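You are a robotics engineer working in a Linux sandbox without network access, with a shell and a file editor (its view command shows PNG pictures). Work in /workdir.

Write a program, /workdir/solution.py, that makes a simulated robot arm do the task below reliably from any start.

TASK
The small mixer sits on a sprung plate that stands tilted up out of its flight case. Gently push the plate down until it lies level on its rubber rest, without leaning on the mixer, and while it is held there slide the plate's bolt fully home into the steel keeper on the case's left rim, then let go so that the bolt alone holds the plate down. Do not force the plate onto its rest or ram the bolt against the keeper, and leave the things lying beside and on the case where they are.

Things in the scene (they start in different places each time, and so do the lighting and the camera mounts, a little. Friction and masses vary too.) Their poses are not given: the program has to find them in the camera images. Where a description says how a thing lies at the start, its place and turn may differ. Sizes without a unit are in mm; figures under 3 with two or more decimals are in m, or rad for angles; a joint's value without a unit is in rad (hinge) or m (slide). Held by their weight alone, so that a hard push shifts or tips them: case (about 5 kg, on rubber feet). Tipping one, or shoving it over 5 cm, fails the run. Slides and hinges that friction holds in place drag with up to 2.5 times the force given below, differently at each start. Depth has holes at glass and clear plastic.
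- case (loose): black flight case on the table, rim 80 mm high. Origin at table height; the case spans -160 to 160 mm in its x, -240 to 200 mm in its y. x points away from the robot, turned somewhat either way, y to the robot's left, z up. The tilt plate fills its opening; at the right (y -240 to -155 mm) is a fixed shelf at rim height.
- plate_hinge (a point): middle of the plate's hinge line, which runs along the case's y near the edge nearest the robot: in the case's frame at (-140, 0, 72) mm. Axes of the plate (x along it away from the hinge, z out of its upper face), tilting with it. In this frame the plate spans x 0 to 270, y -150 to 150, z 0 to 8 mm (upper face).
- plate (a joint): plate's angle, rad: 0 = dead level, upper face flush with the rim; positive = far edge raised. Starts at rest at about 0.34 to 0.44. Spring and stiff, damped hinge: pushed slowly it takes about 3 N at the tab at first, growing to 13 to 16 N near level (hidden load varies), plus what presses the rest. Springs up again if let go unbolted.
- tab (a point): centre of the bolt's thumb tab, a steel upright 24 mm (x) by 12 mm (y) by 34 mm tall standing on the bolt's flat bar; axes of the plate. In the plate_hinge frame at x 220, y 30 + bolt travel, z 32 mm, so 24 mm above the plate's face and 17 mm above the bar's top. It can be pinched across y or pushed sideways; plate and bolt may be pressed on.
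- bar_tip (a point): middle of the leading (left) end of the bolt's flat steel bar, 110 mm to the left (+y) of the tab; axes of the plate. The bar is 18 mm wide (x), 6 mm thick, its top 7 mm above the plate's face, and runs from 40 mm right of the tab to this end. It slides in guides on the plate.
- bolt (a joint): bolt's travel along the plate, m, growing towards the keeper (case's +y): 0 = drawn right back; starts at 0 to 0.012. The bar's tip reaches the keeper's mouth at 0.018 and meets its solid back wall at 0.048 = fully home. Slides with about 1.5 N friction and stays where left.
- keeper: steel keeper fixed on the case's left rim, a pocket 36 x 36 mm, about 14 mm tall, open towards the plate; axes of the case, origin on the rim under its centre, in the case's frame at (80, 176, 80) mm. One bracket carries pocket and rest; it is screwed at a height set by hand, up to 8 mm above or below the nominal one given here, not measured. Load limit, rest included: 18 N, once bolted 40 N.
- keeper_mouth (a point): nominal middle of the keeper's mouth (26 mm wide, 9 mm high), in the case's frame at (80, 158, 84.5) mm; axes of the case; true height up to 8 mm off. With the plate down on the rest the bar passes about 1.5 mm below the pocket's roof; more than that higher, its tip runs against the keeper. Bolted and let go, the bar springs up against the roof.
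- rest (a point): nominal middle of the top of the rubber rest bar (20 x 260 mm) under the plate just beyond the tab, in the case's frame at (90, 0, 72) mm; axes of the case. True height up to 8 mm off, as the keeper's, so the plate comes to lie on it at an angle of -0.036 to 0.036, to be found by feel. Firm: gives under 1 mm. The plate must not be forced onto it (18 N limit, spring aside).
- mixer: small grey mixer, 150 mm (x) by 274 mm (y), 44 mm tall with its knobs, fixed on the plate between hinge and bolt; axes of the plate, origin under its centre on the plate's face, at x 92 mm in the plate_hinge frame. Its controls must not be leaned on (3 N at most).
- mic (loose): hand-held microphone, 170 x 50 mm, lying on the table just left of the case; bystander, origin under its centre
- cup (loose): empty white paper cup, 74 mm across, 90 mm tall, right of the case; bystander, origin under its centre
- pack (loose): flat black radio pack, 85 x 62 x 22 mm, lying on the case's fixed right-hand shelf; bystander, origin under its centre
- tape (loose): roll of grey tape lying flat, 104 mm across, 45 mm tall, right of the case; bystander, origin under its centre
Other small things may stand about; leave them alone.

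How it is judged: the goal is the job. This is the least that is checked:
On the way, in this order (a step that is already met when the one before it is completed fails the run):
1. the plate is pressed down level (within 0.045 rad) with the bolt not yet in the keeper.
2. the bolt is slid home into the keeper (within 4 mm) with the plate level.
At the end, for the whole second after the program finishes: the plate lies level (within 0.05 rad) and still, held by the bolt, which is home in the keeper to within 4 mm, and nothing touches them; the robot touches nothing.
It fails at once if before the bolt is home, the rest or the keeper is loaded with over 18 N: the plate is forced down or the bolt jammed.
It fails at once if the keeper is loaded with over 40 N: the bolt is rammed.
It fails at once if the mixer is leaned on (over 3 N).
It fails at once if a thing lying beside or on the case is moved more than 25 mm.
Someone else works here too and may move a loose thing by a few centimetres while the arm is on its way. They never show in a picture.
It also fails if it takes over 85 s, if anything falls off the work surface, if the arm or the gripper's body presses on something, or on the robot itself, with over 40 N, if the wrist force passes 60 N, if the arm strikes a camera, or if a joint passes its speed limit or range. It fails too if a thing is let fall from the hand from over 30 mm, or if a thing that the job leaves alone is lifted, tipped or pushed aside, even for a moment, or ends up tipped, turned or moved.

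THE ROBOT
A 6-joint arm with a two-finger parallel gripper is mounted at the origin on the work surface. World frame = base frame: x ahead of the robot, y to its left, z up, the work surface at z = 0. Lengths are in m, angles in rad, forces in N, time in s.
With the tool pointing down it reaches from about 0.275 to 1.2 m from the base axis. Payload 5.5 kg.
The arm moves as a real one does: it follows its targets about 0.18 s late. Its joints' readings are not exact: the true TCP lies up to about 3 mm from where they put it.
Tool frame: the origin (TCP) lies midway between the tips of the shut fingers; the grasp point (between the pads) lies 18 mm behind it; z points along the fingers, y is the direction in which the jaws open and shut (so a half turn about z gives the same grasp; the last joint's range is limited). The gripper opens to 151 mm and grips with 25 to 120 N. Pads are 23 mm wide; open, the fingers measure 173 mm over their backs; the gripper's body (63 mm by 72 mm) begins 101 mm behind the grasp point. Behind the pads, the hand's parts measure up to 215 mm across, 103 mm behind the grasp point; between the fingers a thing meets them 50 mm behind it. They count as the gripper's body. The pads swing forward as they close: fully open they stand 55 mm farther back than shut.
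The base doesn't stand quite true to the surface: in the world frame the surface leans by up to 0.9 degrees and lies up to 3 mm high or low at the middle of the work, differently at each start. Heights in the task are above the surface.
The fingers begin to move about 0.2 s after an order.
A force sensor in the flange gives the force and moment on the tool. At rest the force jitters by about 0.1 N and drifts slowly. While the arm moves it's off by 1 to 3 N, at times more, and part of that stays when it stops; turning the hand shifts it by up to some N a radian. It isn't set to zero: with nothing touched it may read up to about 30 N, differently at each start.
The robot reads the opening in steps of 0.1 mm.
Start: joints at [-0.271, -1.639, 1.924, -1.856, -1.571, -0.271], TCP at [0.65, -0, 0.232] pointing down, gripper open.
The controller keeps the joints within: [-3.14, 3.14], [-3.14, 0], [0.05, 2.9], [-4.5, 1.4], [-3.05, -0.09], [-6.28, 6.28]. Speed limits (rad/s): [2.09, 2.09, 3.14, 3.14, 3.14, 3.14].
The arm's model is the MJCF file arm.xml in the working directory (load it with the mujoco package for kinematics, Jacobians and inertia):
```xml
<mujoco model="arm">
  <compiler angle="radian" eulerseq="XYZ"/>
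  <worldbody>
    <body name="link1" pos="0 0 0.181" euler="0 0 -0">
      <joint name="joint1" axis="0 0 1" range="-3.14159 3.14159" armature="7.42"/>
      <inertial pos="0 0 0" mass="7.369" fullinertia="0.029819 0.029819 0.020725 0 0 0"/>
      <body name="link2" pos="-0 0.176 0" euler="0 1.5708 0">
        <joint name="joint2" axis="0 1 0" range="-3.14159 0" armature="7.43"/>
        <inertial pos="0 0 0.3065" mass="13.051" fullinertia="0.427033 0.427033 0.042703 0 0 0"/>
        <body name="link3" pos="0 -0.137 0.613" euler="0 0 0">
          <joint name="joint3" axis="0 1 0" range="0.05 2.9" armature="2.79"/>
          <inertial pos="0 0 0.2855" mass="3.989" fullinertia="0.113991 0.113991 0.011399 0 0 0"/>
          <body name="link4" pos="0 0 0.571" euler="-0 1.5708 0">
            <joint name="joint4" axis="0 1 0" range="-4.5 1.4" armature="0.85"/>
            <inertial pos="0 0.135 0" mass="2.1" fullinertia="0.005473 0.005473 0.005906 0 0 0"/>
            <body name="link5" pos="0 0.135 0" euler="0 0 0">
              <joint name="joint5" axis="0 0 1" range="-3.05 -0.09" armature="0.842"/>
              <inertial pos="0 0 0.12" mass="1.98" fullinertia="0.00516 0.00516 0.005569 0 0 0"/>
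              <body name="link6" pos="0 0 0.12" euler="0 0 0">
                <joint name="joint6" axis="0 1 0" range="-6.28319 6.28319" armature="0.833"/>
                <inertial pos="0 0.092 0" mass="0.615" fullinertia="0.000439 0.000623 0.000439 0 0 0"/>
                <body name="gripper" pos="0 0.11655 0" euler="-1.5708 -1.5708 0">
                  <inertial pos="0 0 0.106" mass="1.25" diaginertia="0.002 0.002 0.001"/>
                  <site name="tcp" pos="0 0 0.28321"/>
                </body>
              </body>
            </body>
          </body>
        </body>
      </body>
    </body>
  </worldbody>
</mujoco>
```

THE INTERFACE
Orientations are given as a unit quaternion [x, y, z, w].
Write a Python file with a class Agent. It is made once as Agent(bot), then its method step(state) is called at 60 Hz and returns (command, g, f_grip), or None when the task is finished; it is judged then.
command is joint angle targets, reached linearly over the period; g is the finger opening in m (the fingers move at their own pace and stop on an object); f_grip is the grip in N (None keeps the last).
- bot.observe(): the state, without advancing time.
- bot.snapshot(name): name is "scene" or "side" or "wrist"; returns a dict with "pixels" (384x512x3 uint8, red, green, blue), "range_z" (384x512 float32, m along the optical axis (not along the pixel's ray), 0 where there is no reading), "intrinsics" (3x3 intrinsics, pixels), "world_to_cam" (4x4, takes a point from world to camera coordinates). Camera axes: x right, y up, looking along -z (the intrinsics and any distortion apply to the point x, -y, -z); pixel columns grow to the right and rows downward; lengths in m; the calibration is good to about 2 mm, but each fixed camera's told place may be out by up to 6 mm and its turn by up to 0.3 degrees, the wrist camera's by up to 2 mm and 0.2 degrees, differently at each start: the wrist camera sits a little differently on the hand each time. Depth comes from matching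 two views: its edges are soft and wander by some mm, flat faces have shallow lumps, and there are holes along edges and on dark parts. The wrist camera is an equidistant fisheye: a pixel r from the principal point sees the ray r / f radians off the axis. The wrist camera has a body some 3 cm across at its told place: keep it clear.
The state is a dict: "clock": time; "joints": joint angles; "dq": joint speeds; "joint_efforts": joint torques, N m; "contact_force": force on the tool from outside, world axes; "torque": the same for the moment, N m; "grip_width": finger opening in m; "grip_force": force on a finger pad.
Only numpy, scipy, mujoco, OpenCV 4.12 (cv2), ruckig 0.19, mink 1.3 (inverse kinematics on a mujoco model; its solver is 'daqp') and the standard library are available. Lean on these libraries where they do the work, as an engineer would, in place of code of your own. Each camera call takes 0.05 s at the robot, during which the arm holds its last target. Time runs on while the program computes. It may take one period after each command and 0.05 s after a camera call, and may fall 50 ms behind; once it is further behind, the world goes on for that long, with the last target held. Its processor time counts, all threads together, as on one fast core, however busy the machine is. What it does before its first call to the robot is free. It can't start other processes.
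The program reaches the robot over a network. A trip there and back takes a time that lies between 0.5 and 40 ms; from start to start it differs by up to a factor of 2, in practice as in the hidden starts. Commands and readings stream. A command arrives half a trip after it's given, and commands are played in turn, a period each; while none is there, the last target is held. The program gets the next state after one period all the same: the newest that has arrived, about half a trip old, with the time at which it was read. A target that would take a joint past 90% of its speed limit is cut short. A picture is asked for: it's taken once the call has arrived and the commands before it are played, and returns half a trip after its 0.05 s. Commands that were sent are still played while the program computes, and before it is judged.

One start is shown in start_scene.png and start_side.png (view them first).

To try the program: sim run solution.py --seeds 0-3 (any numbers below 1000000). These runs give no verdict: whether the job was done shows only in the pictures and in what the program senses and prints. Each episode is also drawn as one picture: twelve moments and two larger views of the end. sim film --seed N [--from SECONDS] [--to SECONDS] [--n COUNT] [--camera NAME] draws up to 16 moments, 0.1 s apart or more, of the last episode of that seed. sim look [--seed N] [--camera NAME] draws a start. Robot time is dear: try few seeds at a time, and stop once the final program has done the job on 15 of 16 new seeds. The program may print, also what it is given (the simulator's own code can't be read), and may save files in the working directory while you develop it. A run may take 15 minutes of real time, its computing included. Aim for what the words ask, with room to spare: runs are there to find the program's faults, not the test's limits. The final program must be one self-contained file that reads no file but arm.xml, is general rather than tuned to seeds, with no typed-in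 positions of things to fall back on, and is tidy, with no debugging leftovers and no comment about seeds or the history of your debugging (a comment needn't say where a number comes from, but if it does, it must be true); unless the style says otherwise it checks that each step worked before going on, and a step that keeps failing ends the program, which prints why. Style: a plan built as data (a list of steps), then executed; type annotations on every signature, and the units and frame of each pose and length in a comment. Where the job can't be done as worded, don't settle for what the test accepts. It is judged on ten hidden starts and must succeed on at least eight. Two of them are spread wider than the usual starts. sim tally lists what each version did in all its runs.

View /workdir/start_scene.png

View /workdir/start_side.png

```bash
cd /workdir; ls -la; sim --help; sim run --help; sim look --help; sim film --help; nproc; python -c "import matplotlib"
```

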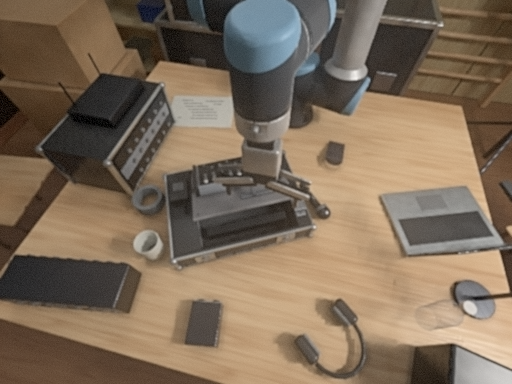

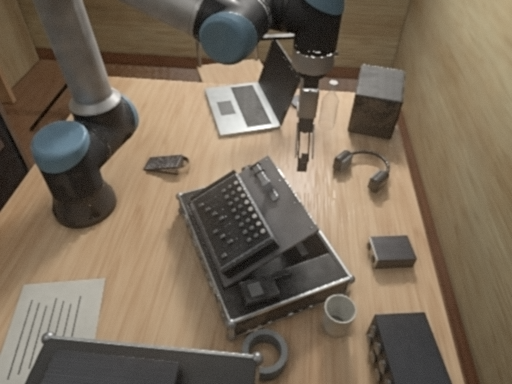

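```text
total 568
drwxr-xr-x  3 agent agent   4096 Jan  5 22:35 .
drwxr-xr-x 23 root  root    4096 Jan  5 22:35 ..
-rw-r--r--  1 agent agent   1917 Jan  1  1970 arm.xml
drwxr-xr-x  2 agent agent   4096 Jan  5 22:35 pics
-rw-r--r--  1 agent agent 293141 Jan  1  1970 start_scene.png
-rw-r--r--  1 agent agent 266886 Jan  1  1970 start_side.png
usage: sim [-h] {run,look,film,tally} ...

positional arguments:
  {run,look,film,tally}

options:
  -h, --help            show this help message and exit
usage: sim run [-h] [--seeds SEEDS] [--film] program

positional arguments:
  program

options:
  -h, --help     show this help message and exit
  --seeds SEEDS
  --film
usage: sim look [-h] [--seed SEED] [--camera CAMERA]

options:
  -h, --help       show this help message and exit
  --seed SEED
  --camera CAMERA
usage: sim film [-h] [--seed SEED] [--from START] [--to STOP] [--n N]
                [--camera CAMERA]

options:
  -h, --help       show this help message and exit
  --seed SEED
  --from START
  --to STOP
  --n N
  --camera CAMERA
4
Traceback (most recent call last):
  File "<string>", line 1, in <module>
    import matplotlib
ModuleNotFoundError: No module named 'matplotlib'
```

```bash
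cd /workdir; for s in 0 1 2; do sim look --seed $s --camera wrist; sim look --seed $s --camera side; sim look --seed $s --camera scene; done; ls pics
```

```text
picture: /workdir/pics/look_1.png
picture: /workdir/pics/look_2.png
picture: /workdir/pics/look_3.png
picture: /workdir/pics/look_4.png
picture: /workdir/pics/look_5.png
picture: /workdir/pics/look_6.png
picture: /workdir/pics/look_7.png
picture: /workdir/pics/look_8.png
picture: /workdir/pics/look_9.png
look_1.png
look_2.png
look_3.png
look_4.png
look_5.png
look_6.png
look_7.png
look_8.png
look_9.png
```

```bash
cd /workdir; python -c "
import cv2,numpy as np
im=[cv2.imread(f'pics/look_{i}.png') for i in range(1,10)]
print(im[0].shape)
cv2.imwrite('pics/m.png',np.vstack([np.hstack(im[i:i+3]) for i in (0,3,6)]))"
```

View /workdir/pics/m.png

```text
(384, 512, 3)
```

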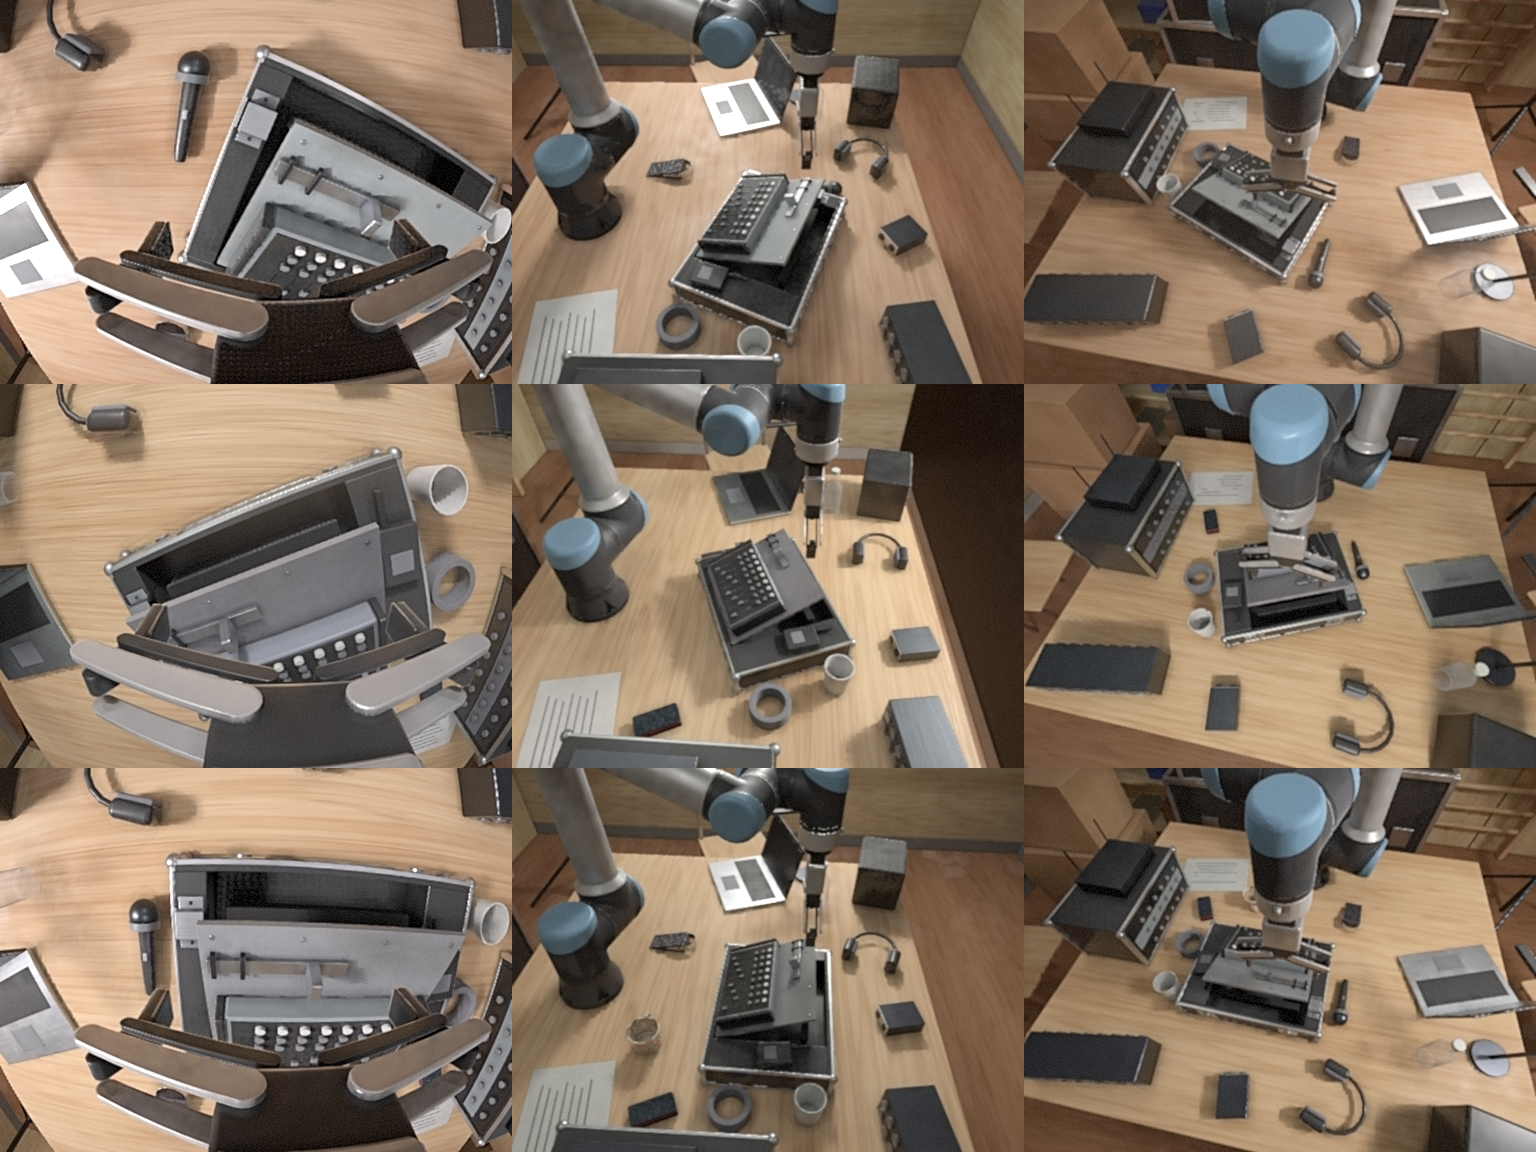

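```bash
cd /workdir; mkdir -p data; cat > collect.py <<'E'
import numpy as np, mujoco, pickle, time
from scipy.spatial.transform import Rotation as Ro
class Agent:
    def __init__(s,bot):
        s.m=mujoco.MjModel.from_xml_path('arm.xml'); s.d=mujoco.MjData(s.m); s.bot=bot; s.g=s.run()
    def fk(s,q):
        s.d.qpos[:]=q; mujoco.mj_kinematics(s.m,s.d); mujoco.mj_comPos(s.m,s.d)
        return s.d.site_xpos[0].copy(), s.d.site_xmat[0].reshape(3,3).copy()
    def ik(s,p,R,q):
        q=q.copy()
        for i in range(20):
            a,B=s.fk(q); J=np.zeros((6,6)); mujoco.mj_jacSite(s.m,s.d,J[:3],J[3:],0)
            q+=np.linalg.solve(J,np.r_[p-a,Ro.from_matrix(R@B.T).as_rotvec()])
        return q
    def run(s):
        out=[]
        def snap(): out.append(dict(st=s.st,fk=s.fk(s.st['joints']),**{n:s.bot.snapshot(n) for n in('scene','side','wrist')}))
        q=np.array(s.st['joints']); p,R=s.fk(q); print(p,R,s.st); snap()
        q1=s.ik(np.array([.52,0,.33]),R,q)
        for i in range(130):
            u=min(1,i/70); yield q+(q1-q)*(u**3*(10-15*u+6*u*u)),0.,60.
        snap(); print(s.st)
        pickle.dump(out,open('data/c_%d.pkl'%int(abs(out[0]['st']['contact_force'][0])*1e4),'wb'))
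    def step(s,st):
        s.st=st; return next(s.g,None)
E
sim run collect.py --seeds 0-3; ls -lt data
```

```text
seed 0: ran (3.81 s)
  peaks (forces smoothed over 0.04 s; joint_speed as a share of its limit): {'wrist_N': 1.16, 'joint_speed': 0.19}
  printed:
    [ 6.50013278e-01 -8.61252813e-06  2.32008671e-01] [[ 1.00000000e+00  5.85292593e-06 -6.74327080e-06]
     [ 5.85289901e-06 -1.00000000e+00 -3.99194159e-06]
     [-6.74329417e-06  3.99190213e-06 -1.00000000e+00]] {'clock': 0.0, 'joints': array([-0.27100175, -1.63870058,  1.9242026 , -1.85629928, -1.57079844,
           -0.27100393]), 'dq': array([ 0.00059837, -0.00027197,  0.00012367, -0.00116475,  0.00056166,
           -0.00027711]), 'joint_efforts': array([-3.91020635e-01, -3.98264741e+01, -4.72552376e+01, -4.55967222e+00,
           -1.34117382e-02,  8.64541173e-03]), 'contact_force': array([  4.19238438,   7.61192447, -12.72153269]), 'torque': array([ 0.13928317, -0.10882522, -0.0187287 ]), 'grip_force': 0.0, 'grip_width': 0.150756}
    {'clock': 2.3333, 'joints': array([-0.34119165, -1.90340576,  1.95709505, -1.62448772, -1.57079739,
           -0.34119579]), 'dq': array([-0.0008097 , -0.0008039 , -0.00084867,  0.00068342,  0.0003174 ,
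            0.00041791]), 'joint_efforts': array([-2.02399235e-01, -1.59414910e+01, -4.90026655e+01, -4.54115161e+00,
           -3.90237179e-02,  1.23479753e-02]), 'contact_force': array([  4.74589591,   8.40851737, -13.46519045]), 'torque': array([ 0.1513202 , -0.1136108 , -0.01970993]), 'grip_force': 0.0, 'grip_width': 0.0}
seed 1: ran (3.8 s)
  peaks (forces smoothed over 0.04 s; joint_speed as a share of its limit): {'wrist_N': 1.14, 'joint_speed': 0.19}
  printed:
    [ 6.50015669e-01 -7.68777525e-06  2.32009643e-01] [[ 1.00000000e+00  2.88593528e-06 -3.58345246e-06]
     [ 2.88592040e-06 -1.00000000e+00 -4.15084143e-06]
     [-3.58346444e-06  4.15083109e-06 -1.00000000e+00]] {'clock': 0.0, 'joints': array([-0.27099975, -1.63869892,  1.92419997, -1.8563014 , -1.57079775,
           -0.27099896]), 'dq': array([-0.00022391,  0.00020969, -0.00029239, -0.00046868,  0.00171857,
            0.00049942]), 'joint_efforts': array([-2.18522069e-01, -3.90820387e+01, -4.73868864e+01, -4.58510754e+00,
            4.85286065e-02,  2.03141540e-02]), 'contact_force': array([ 1.01036763, -7.57454634, -3.28899587]), 'torque': array([-0.01858609,  0.05052265, -0.11469302]), 'grip_force': 0.0, 'grip_width': 0.150756}
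    {'clock': 2.3333, 'joints': array([-0.34119477, -1.90341099,  1.95710083, -1.62449057, -1.57079611,
           -0.34119238]), 'dq': array([ 3.39761733e-04, -1.19520258e-04,  4.99734492e-05,  5.34930314e-04,
           -2.41105968e-04,  3.05372426e-04]), 'joint_efforts': array([-2.93926953e-01, -1.51863347e+01, -4.90006715e+01, -4.54267602e+00,
            3.40309002e-02, -2.02433389e-02]), 'contact_force': array([ 1.33159015, -7.3861228 , -3.22813438]), 'torque': array([-0.0218129 ,  0.05014407, -0.10955355]), 'grip_force': 0.0, 'grip_width': -0.0}
seed 2: ran (3.81 s)
  peaks (forces smoothed over 0.04 s; joint_speed as a share of its limit): {'wrist_N': 1.14, 'joint_speed': 0.19}
  printed:
    [ 6.50013935e-01 -6.37885802e-06  2.32008383e-01] [[ 1.00000000e+00  4.13387035e-06 -7.45055465e-06]
     [ 4.13382987e-06 -1.00000000e+00 -5.43416776e-06]
     [-7.45057711e-06  5.43413696e-06 -1.00000000e+00]] {'clock': 0.0, 'joints': array([-0.27099703, -1.63869883,  1.92420144, -1.85629958, -1.57080002,
           -0.27099749]), 'dq': array([-0.00033703, -0.0004215 ,  0.00070416,  0.00023993,  0.00042317,
           -0.00066697]), 'joint_efforts': array([-4.24847332e-01, -4.00606410e+01, -4.72201159e+01, -4.55301026e+00,
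           -2.02038161e-02, -1.58056742e-02]), 'contact_force': array([ -0.3174397 ,  -2.6250225 , -11.00187101]), 'torque': array([ 0.18914479, -0.01845002, -0.00039505]), 'grip_force': 0.0, 'grip_width': 0.150756}
    {'clock': 2.3333, 'joints': array([-0.34119508, -1.90340582,  1.95709679, -1.62448692, -1.57079845,
           -0.34119363]), 'dq': array([-8.27522586e-04, -4.07347170e-05,  1.03801339e-04, -8.48912315e-04,
           -5.68408498e-04, -3.72415968e-04]), 'joint_efforts': array([-2.32274782e-01, -1.61290780e+01, -4.89349027e+01, -4.52827346e+00,
           -3.11795814e-02,  2.58679112e-03]), 'contact_force': array([ -0.45533911,  -3.21430067, -11.00956634]), 'torque': array([ 0.19936389, -0.02912819, -0.00166768]), 'grip_force': 0.0, 'grip_width': 0.0}
seed 3: ran (3.8 s)
  peaks (forces smoothed over 0.04 s; joint_speed as a share of its limit): {'wrist_N': 1.13, 'joint_speed': 0.19}
  printed:
    [ 6.50015678e-01 -6.12354669e-06  2.32010049e-01] [[ 1.00000000e+00  4.80130317e-06 -3.48702885e-06]
     [ 4.80129728e-06 -1.00000000e+00 -1.68847527e-06]
     [-3.48703696e-06  1.68845853e-06 -1.00000000e+00]] {'clock': 0.0, 'joints': array([-0.27099887, -1.6386992 ,  1.92419936, -1.85629994, -1.57079535,
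           -0.271     ]), 'dq': array([-4.41023927e-04,  5.15536258e-04,  4.34461320e-04,  2.90848015e-04,
            9.29411649e-05, -6.96917920e-04]), 'joint_efforts': array([ 1.19605107e-01, -4.12089252e+01, -4.70130614e+01, -4.48631469e+00,
           -2.01490180e-03, -3.07888662e-03]), 'contact_force': array([3.6895144 , 0.2025901 , 0.76923377]), 'torque': array([-0.00230385, -0.05279518,  0.01051946]), 'grip_force': 0.0, 'grip_width': 0.150756}
    {'clock': 2.3333, 'joints': array([-0.34119366, -1.90341291,  1.95709905, -1.62448799, -1.57079434,
           -0.34119652]), 'dq': array([-0.00059772, -0.00014902, -0.00019419,  0.00035535,  0.00151157,
           -0.00084425]), 'joint_efforts': array([ 2.88247257e-01, -1.73234424e+01, -4.88897426e+01, -4.50708594e+00,
           -2.85556229e-02, -4.71553169e-03]), 'contact_force': array([ 3.43095768, -0.30150202, -0.11189955]), 'torque': array([-7.28238447e-05, -3.93089948e-02,  5.94820046e-03]), 'grip_force': 0.0, 'grip_width': 0.0}
seed 0 drawn, picture: /workdir/pics/film_4_0.png
seed 1 drawn, picture: /workdir/pics/film_4_1.png
seed 2 drawn, picture: /workdir/pics/film_4_2.png
seed 3 drawn, picture: /workdir/pics/film_4_3.png
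4 run
total 32272
-rw-r--r-- 1 agent agent 8261209 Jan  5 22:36 c_36895.pkl
-rw-r--r-- 1 agent agent 8261209 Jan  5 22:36 c_41923.pkl
-rw-r--r-- 1 agent agent 8261209 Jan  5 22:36 c_10103.pkl
-rw-r--r-- 1 agent agent 8261209 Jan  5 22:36 c_3174.pkl
```

```bash
cd /workdir; mv data/c_41923.pkl data/c0.pkl; mv data/c_10103.pkl data/c1.pkl; mv data/c_3174.pkl data/c2.pkl; mv data/c_36895.pkl data/c3.pkl
cat > viz.py <<'E'
import numpy as np, cv2, pickle
np.set_printoptions(precision=4,suppress=True)
def cloud(s,fish):
    K=s['intrinsics']; z=s['range_z'].astype(float); v,u=np.mgrid[:384,:512]
    x=(u-K[0,2])/K[0,0]; y=(v-K[1,2])/K[1,1]
    if fish:
        r=np.hypot(x,y)+1e-9; k=np.tan(np.minimum(r,1.5))/r; x=x*k;y=y*k
    P=np.stack([x*z,-y*z,-z],-1); T=np.linalg.inv(s['world_to_cam'])
    return P@T[:3,:3].T+T[:3,3], z>0
def col(z,lo,hi): return cv2.applyColorMap(np.clip((z-lo)/(hi-lo)*255,0,255).astype(np.uint8),cv2.COLORMAP_TURBO)
if __name__=='__main__':
  rows=[]
  for i in range(4):
    D=pickle.load(open(f'data/c{i}.pkl','rb'))[1]; row=[D['wrist']['pixels'][...,::-1]]
    for n in ('wrist','scene','side'):
        P,ok=cloud(D[n],n=='wrist'); c=col(P[...,2],-.02,.22); c[~ok]=0; row.append(c)
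        if i==0: print(n,D[n].keys(),D[n]['intrinsics'],np.linalg.inv(D[n]['world_to_cam']))
    rows.append(np.hstack(row))
  cv2.imwrite('pics/m.png',np.vstack(rows))
E
python viz.py
```

View /workdir/pics/m.png

```text
wrist dict_keys(['pixels', 'range_z', 'intrinsics', 'world_to_cam']) [[297.3186   0.     254.1298]
 [  0.     297.3186 186.903 ]
 [  0.       0.       1.    ]] [[ 0.0007  0.9325  0.3611  0.619 ]
 [-1.      0.0009 -0.0003  0.0184]
 [-0.0006 -0.3611  0.9325  0.5528]
 [ 0.      0.      0.      1.    ]]
scene dict_keys(['pixels', 'range_z', 'intrinsics', 'world_to_cam']) [[261.4329   0.     259.3734]
 [  0.     261.4329 195.2765]
 [  0.       0.       1.    ]] [[-0.1514 -0.849   0.5062  0.9657]
 [ 0.9884 -0.1376  0.0648  0.029 ]
 [ 0.0146  0.5102  0.86    0.8522]
 [ 0.      0.      0.      1.    ]]
side dict_keys(['pixels', 'range_z', 'intrinsics', 'world_to_cam']) [[409.6395   0.     254.8855]
 [  0.     409.6395 193.3633]
 [  0.       0.       1.    ]] [[ 0.9997 -0.0083  0.0235  0.5761]
 [ 0.0223  0.719  -0.6946 -0.8263]
 [-0.0111  0.6949  0.719   0.9662]
 [ 0.      0.      0.      1.    ]]
```

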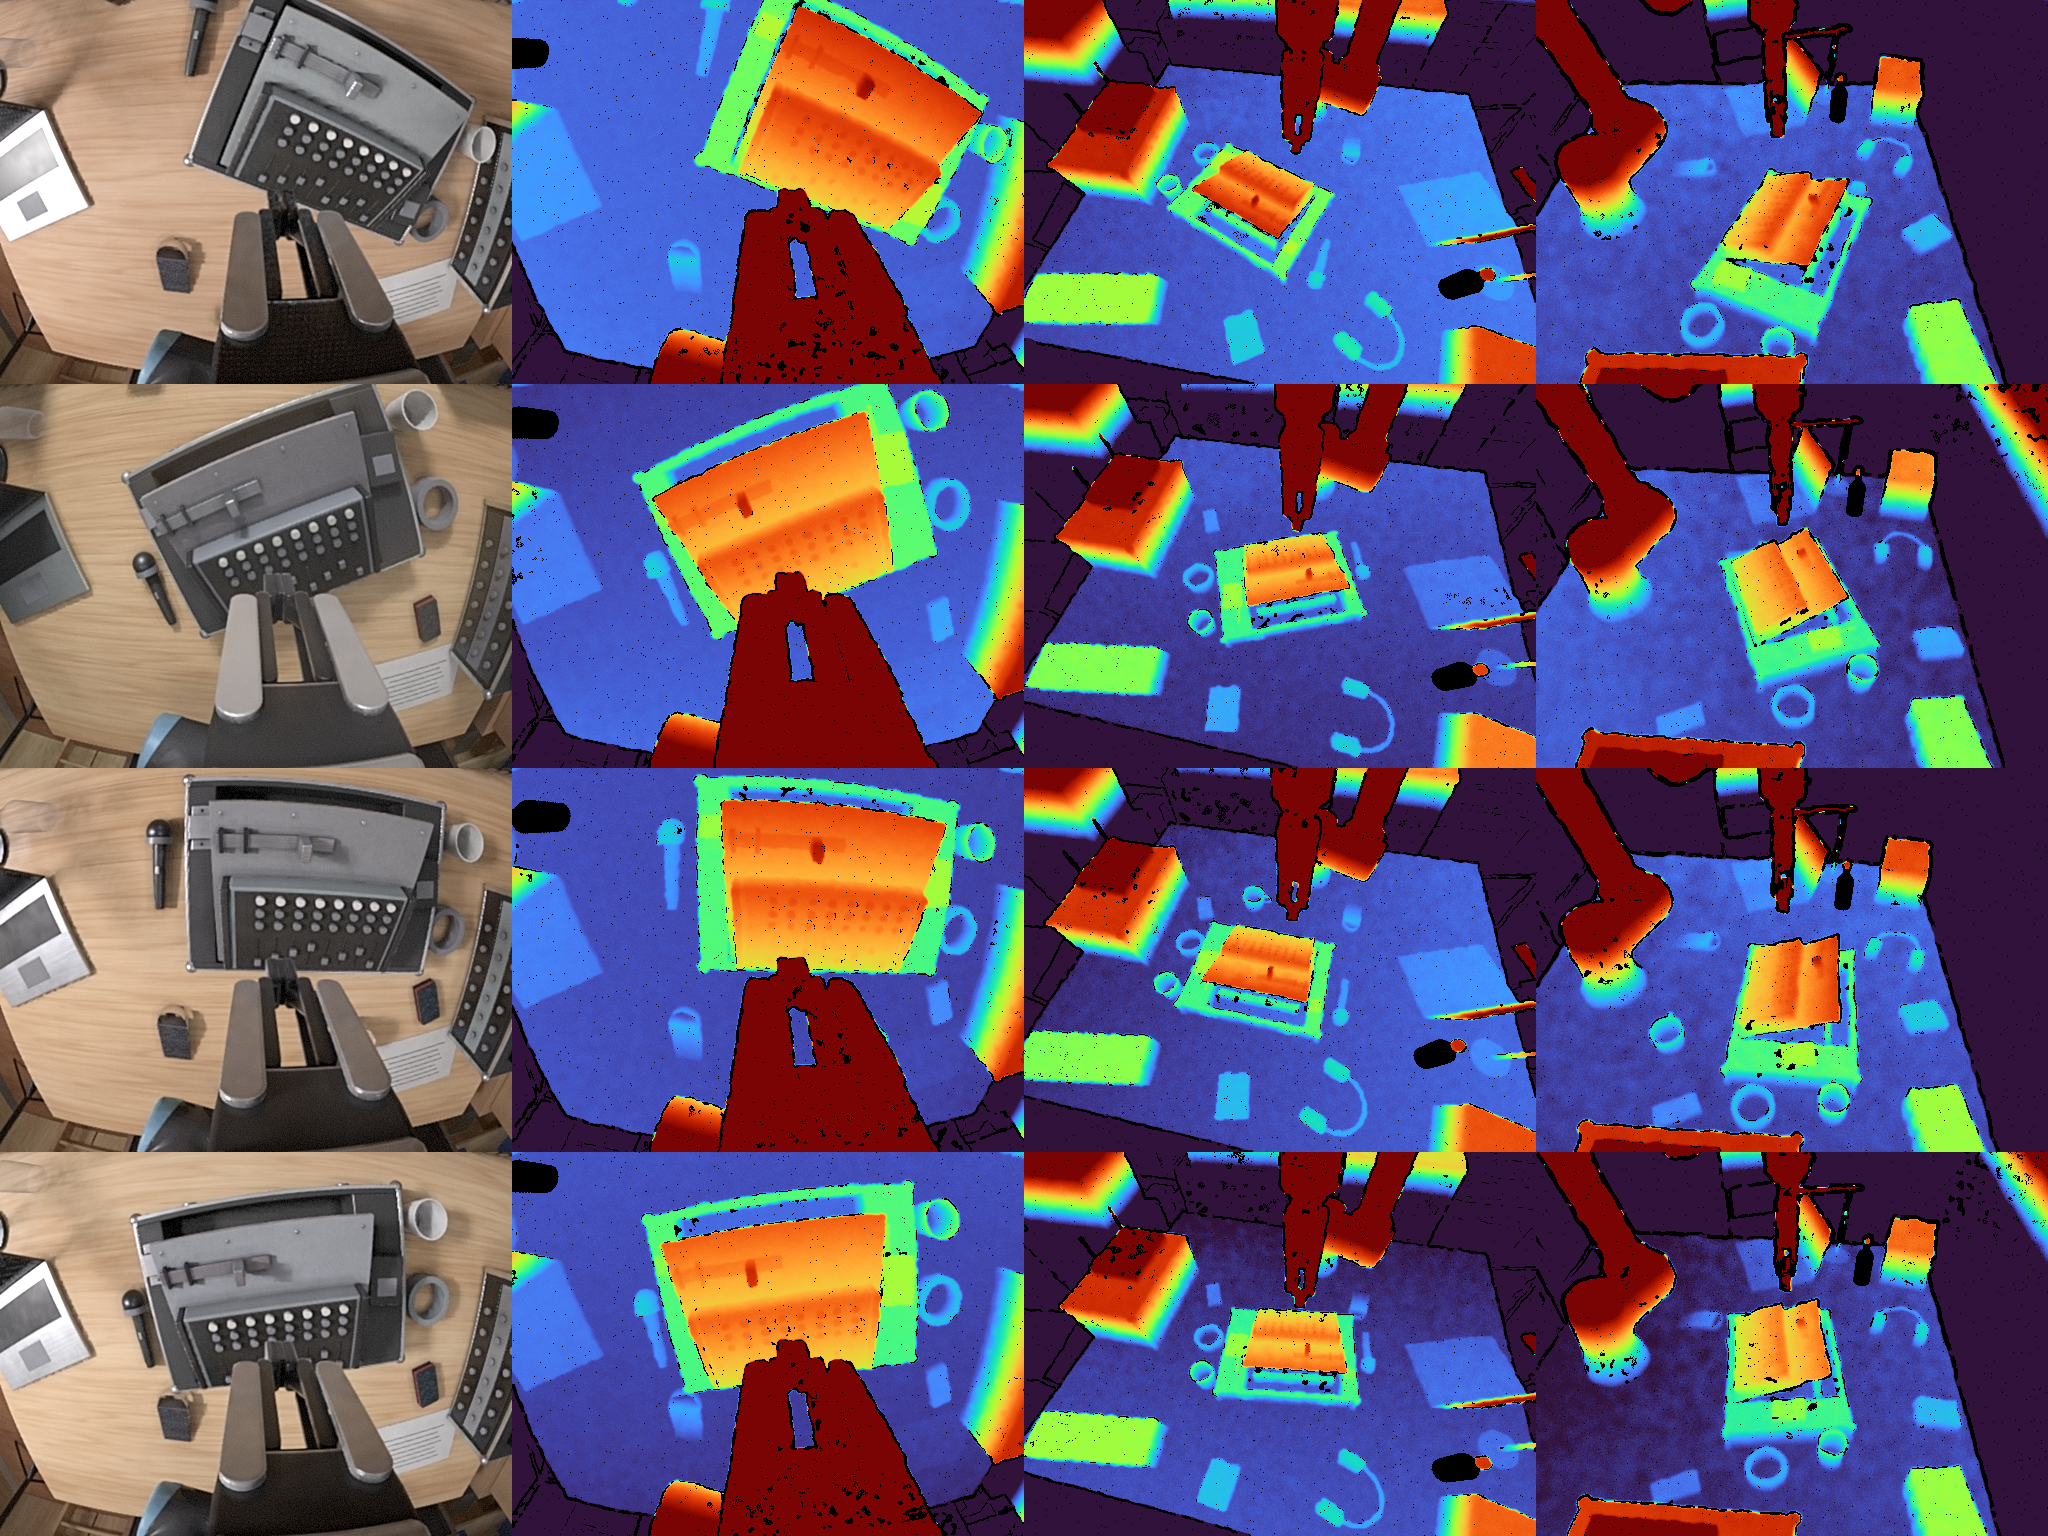

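```bash
cd /workdir; cat > v2.py <<'E'
from viz import *
ims=[]
for i in range(4):
  DD=pickle.load(open(f'data/c{i}.pkl','rb'))
  for D in DD:
    p,R=D['fk']; T=np.linalg.inv(D['wrist']['world_to_cam']); print(i,R.T@(T[:3,3]-p), R.T@T[:3,2])
  P,ok=cloud(D['wrist'],1); Q=(P[ok]-p)@R; c=D['wrist']['pixels'][ok][:,::-1]
  m=(Q[:,2]<.02)&(Q[:,2]>-.1)&(abs(Q[:,:2])<.06).all(1); Q=Q[m]
  im=np.full((600,600,3),255,np.uint8)
  for q,k in zip(Q,col(Q[:,0],-.02,.02)[:,0]): cv2.circle(im,(int(300+q[1]*5000),int(500+q[2]*5000)),2,k.tolist(),-1)
  for z in range(0,600,50): cv2.line(im,(0,z),(600,z),(0,0,0));cv2.line(im,(z,0),(z,600),(0,0,0))
  ims.append(im)
  for n in ('wrist','scene','side'):
    P,ok=cloud(D[n],n=='wrist'); P=P[ok]; P=P[(abs(P[:,2])<.03)&(np.hypot(P[:,0]-.6,P[:,1])<.45)]
    A=np.c_[P[:,0]-.6,P[:,1],np.ones(len(P))]; w=np.ones(len(P),bool)
    for t in(.015,.008,.005,.004,.003): c=np.linalg.lstsq(A[w],P[w,2],rcond=None)[0]; r=P[:,2]-A@c; w=abs(r)<t
    print('  ',n,c,r[w].std(),w.mean())
a=cv2.resize(D['wrist']['pixels'][170:370,190:390,::-1],(600,600),interpolation=cv2.INTER_CUBIC)
b=cv2.resize(D['scene']['pixels'][70:170,225:325,::-1],(600,600),interpolation=cv2.INTER_CUBIC)
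cv2.imwrite('pics/m.png',np.vstack([np.hstack(ims[:3]),np.hstack([ims[3],a,b])]))
E
python v2.py
```

View /workdir/pics/m.png

```text
0 [ 0.099  -0.0184 -0.2228] [ 0.3611  0.0003 -0.9325]
0 [ 0.099  -0.0184 -0.2228] [ 0.3611  0.0003 -0.9325]
   wrist [-0.0044  0.0074  0.006 ] 0.0010539983902502384 0.9453523674181254
   scene [-0.0025  0.012   0.0066] 0.0013994950543044864 0.854331018215175
   side [-0.005   0.0105 -0.0008] 0.0015667406004405092 0.660321738398046
1 [ 0.099  -0.0184 -0.2228] [ 0.3611  0.0003 -0.9325]
1 [ 0.099  -0.0184 -0.2228] [ 0.3611  0.0003 -0.9325]
   wrist [-0.0168 -0.0038 -0.001 ] 0.0010716523906673108 0.8697339749409843
   scene [-0.0111  0.0008 -0.0049] 0.0014179098086374215 0.8223007712082262
   side [-0.0145 -0.0013 -0.0053] 0.0015657547323901198 0.6791576502876445
2 [ 0.099  -0.0184 -0.2228] [ 0.3611  0.0003 -0.9325]
2 [ 0.099  -0.0184 -0.2228] [ 0.3611  0.0003 -0.9325]
   wrist [-0.0007  0.0048 -0.0019] 0.0010724244298778252 0.8711906860243982
   scene [ 0.0004  0.0141 -0.0014] 0.0013979616296807722 0.8225574900159223
   side [0.0069 0.0112 0.0019] 0.0015799497433064916 0.6487986743993372
3 [ 0.099  -0.0184 -0.2228] [ 0.3611  0.0003 -0.9325]
3 [ 0.099  -0.0184 -0.2228] [ 0.3611  0.0003 -0.9325]
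   wrist [ 0.0103  0.0021 -0.001 ] 0.0010837654292976397 0.8379061607862793
   scene [ 0.0155  0.0027 -0.0051] 0.0014020446770939014 0.8239258195115581
   side [ 0.0151 -0.0006 -0.0077] 0.0015651447327190147 0.6858873969859567
```

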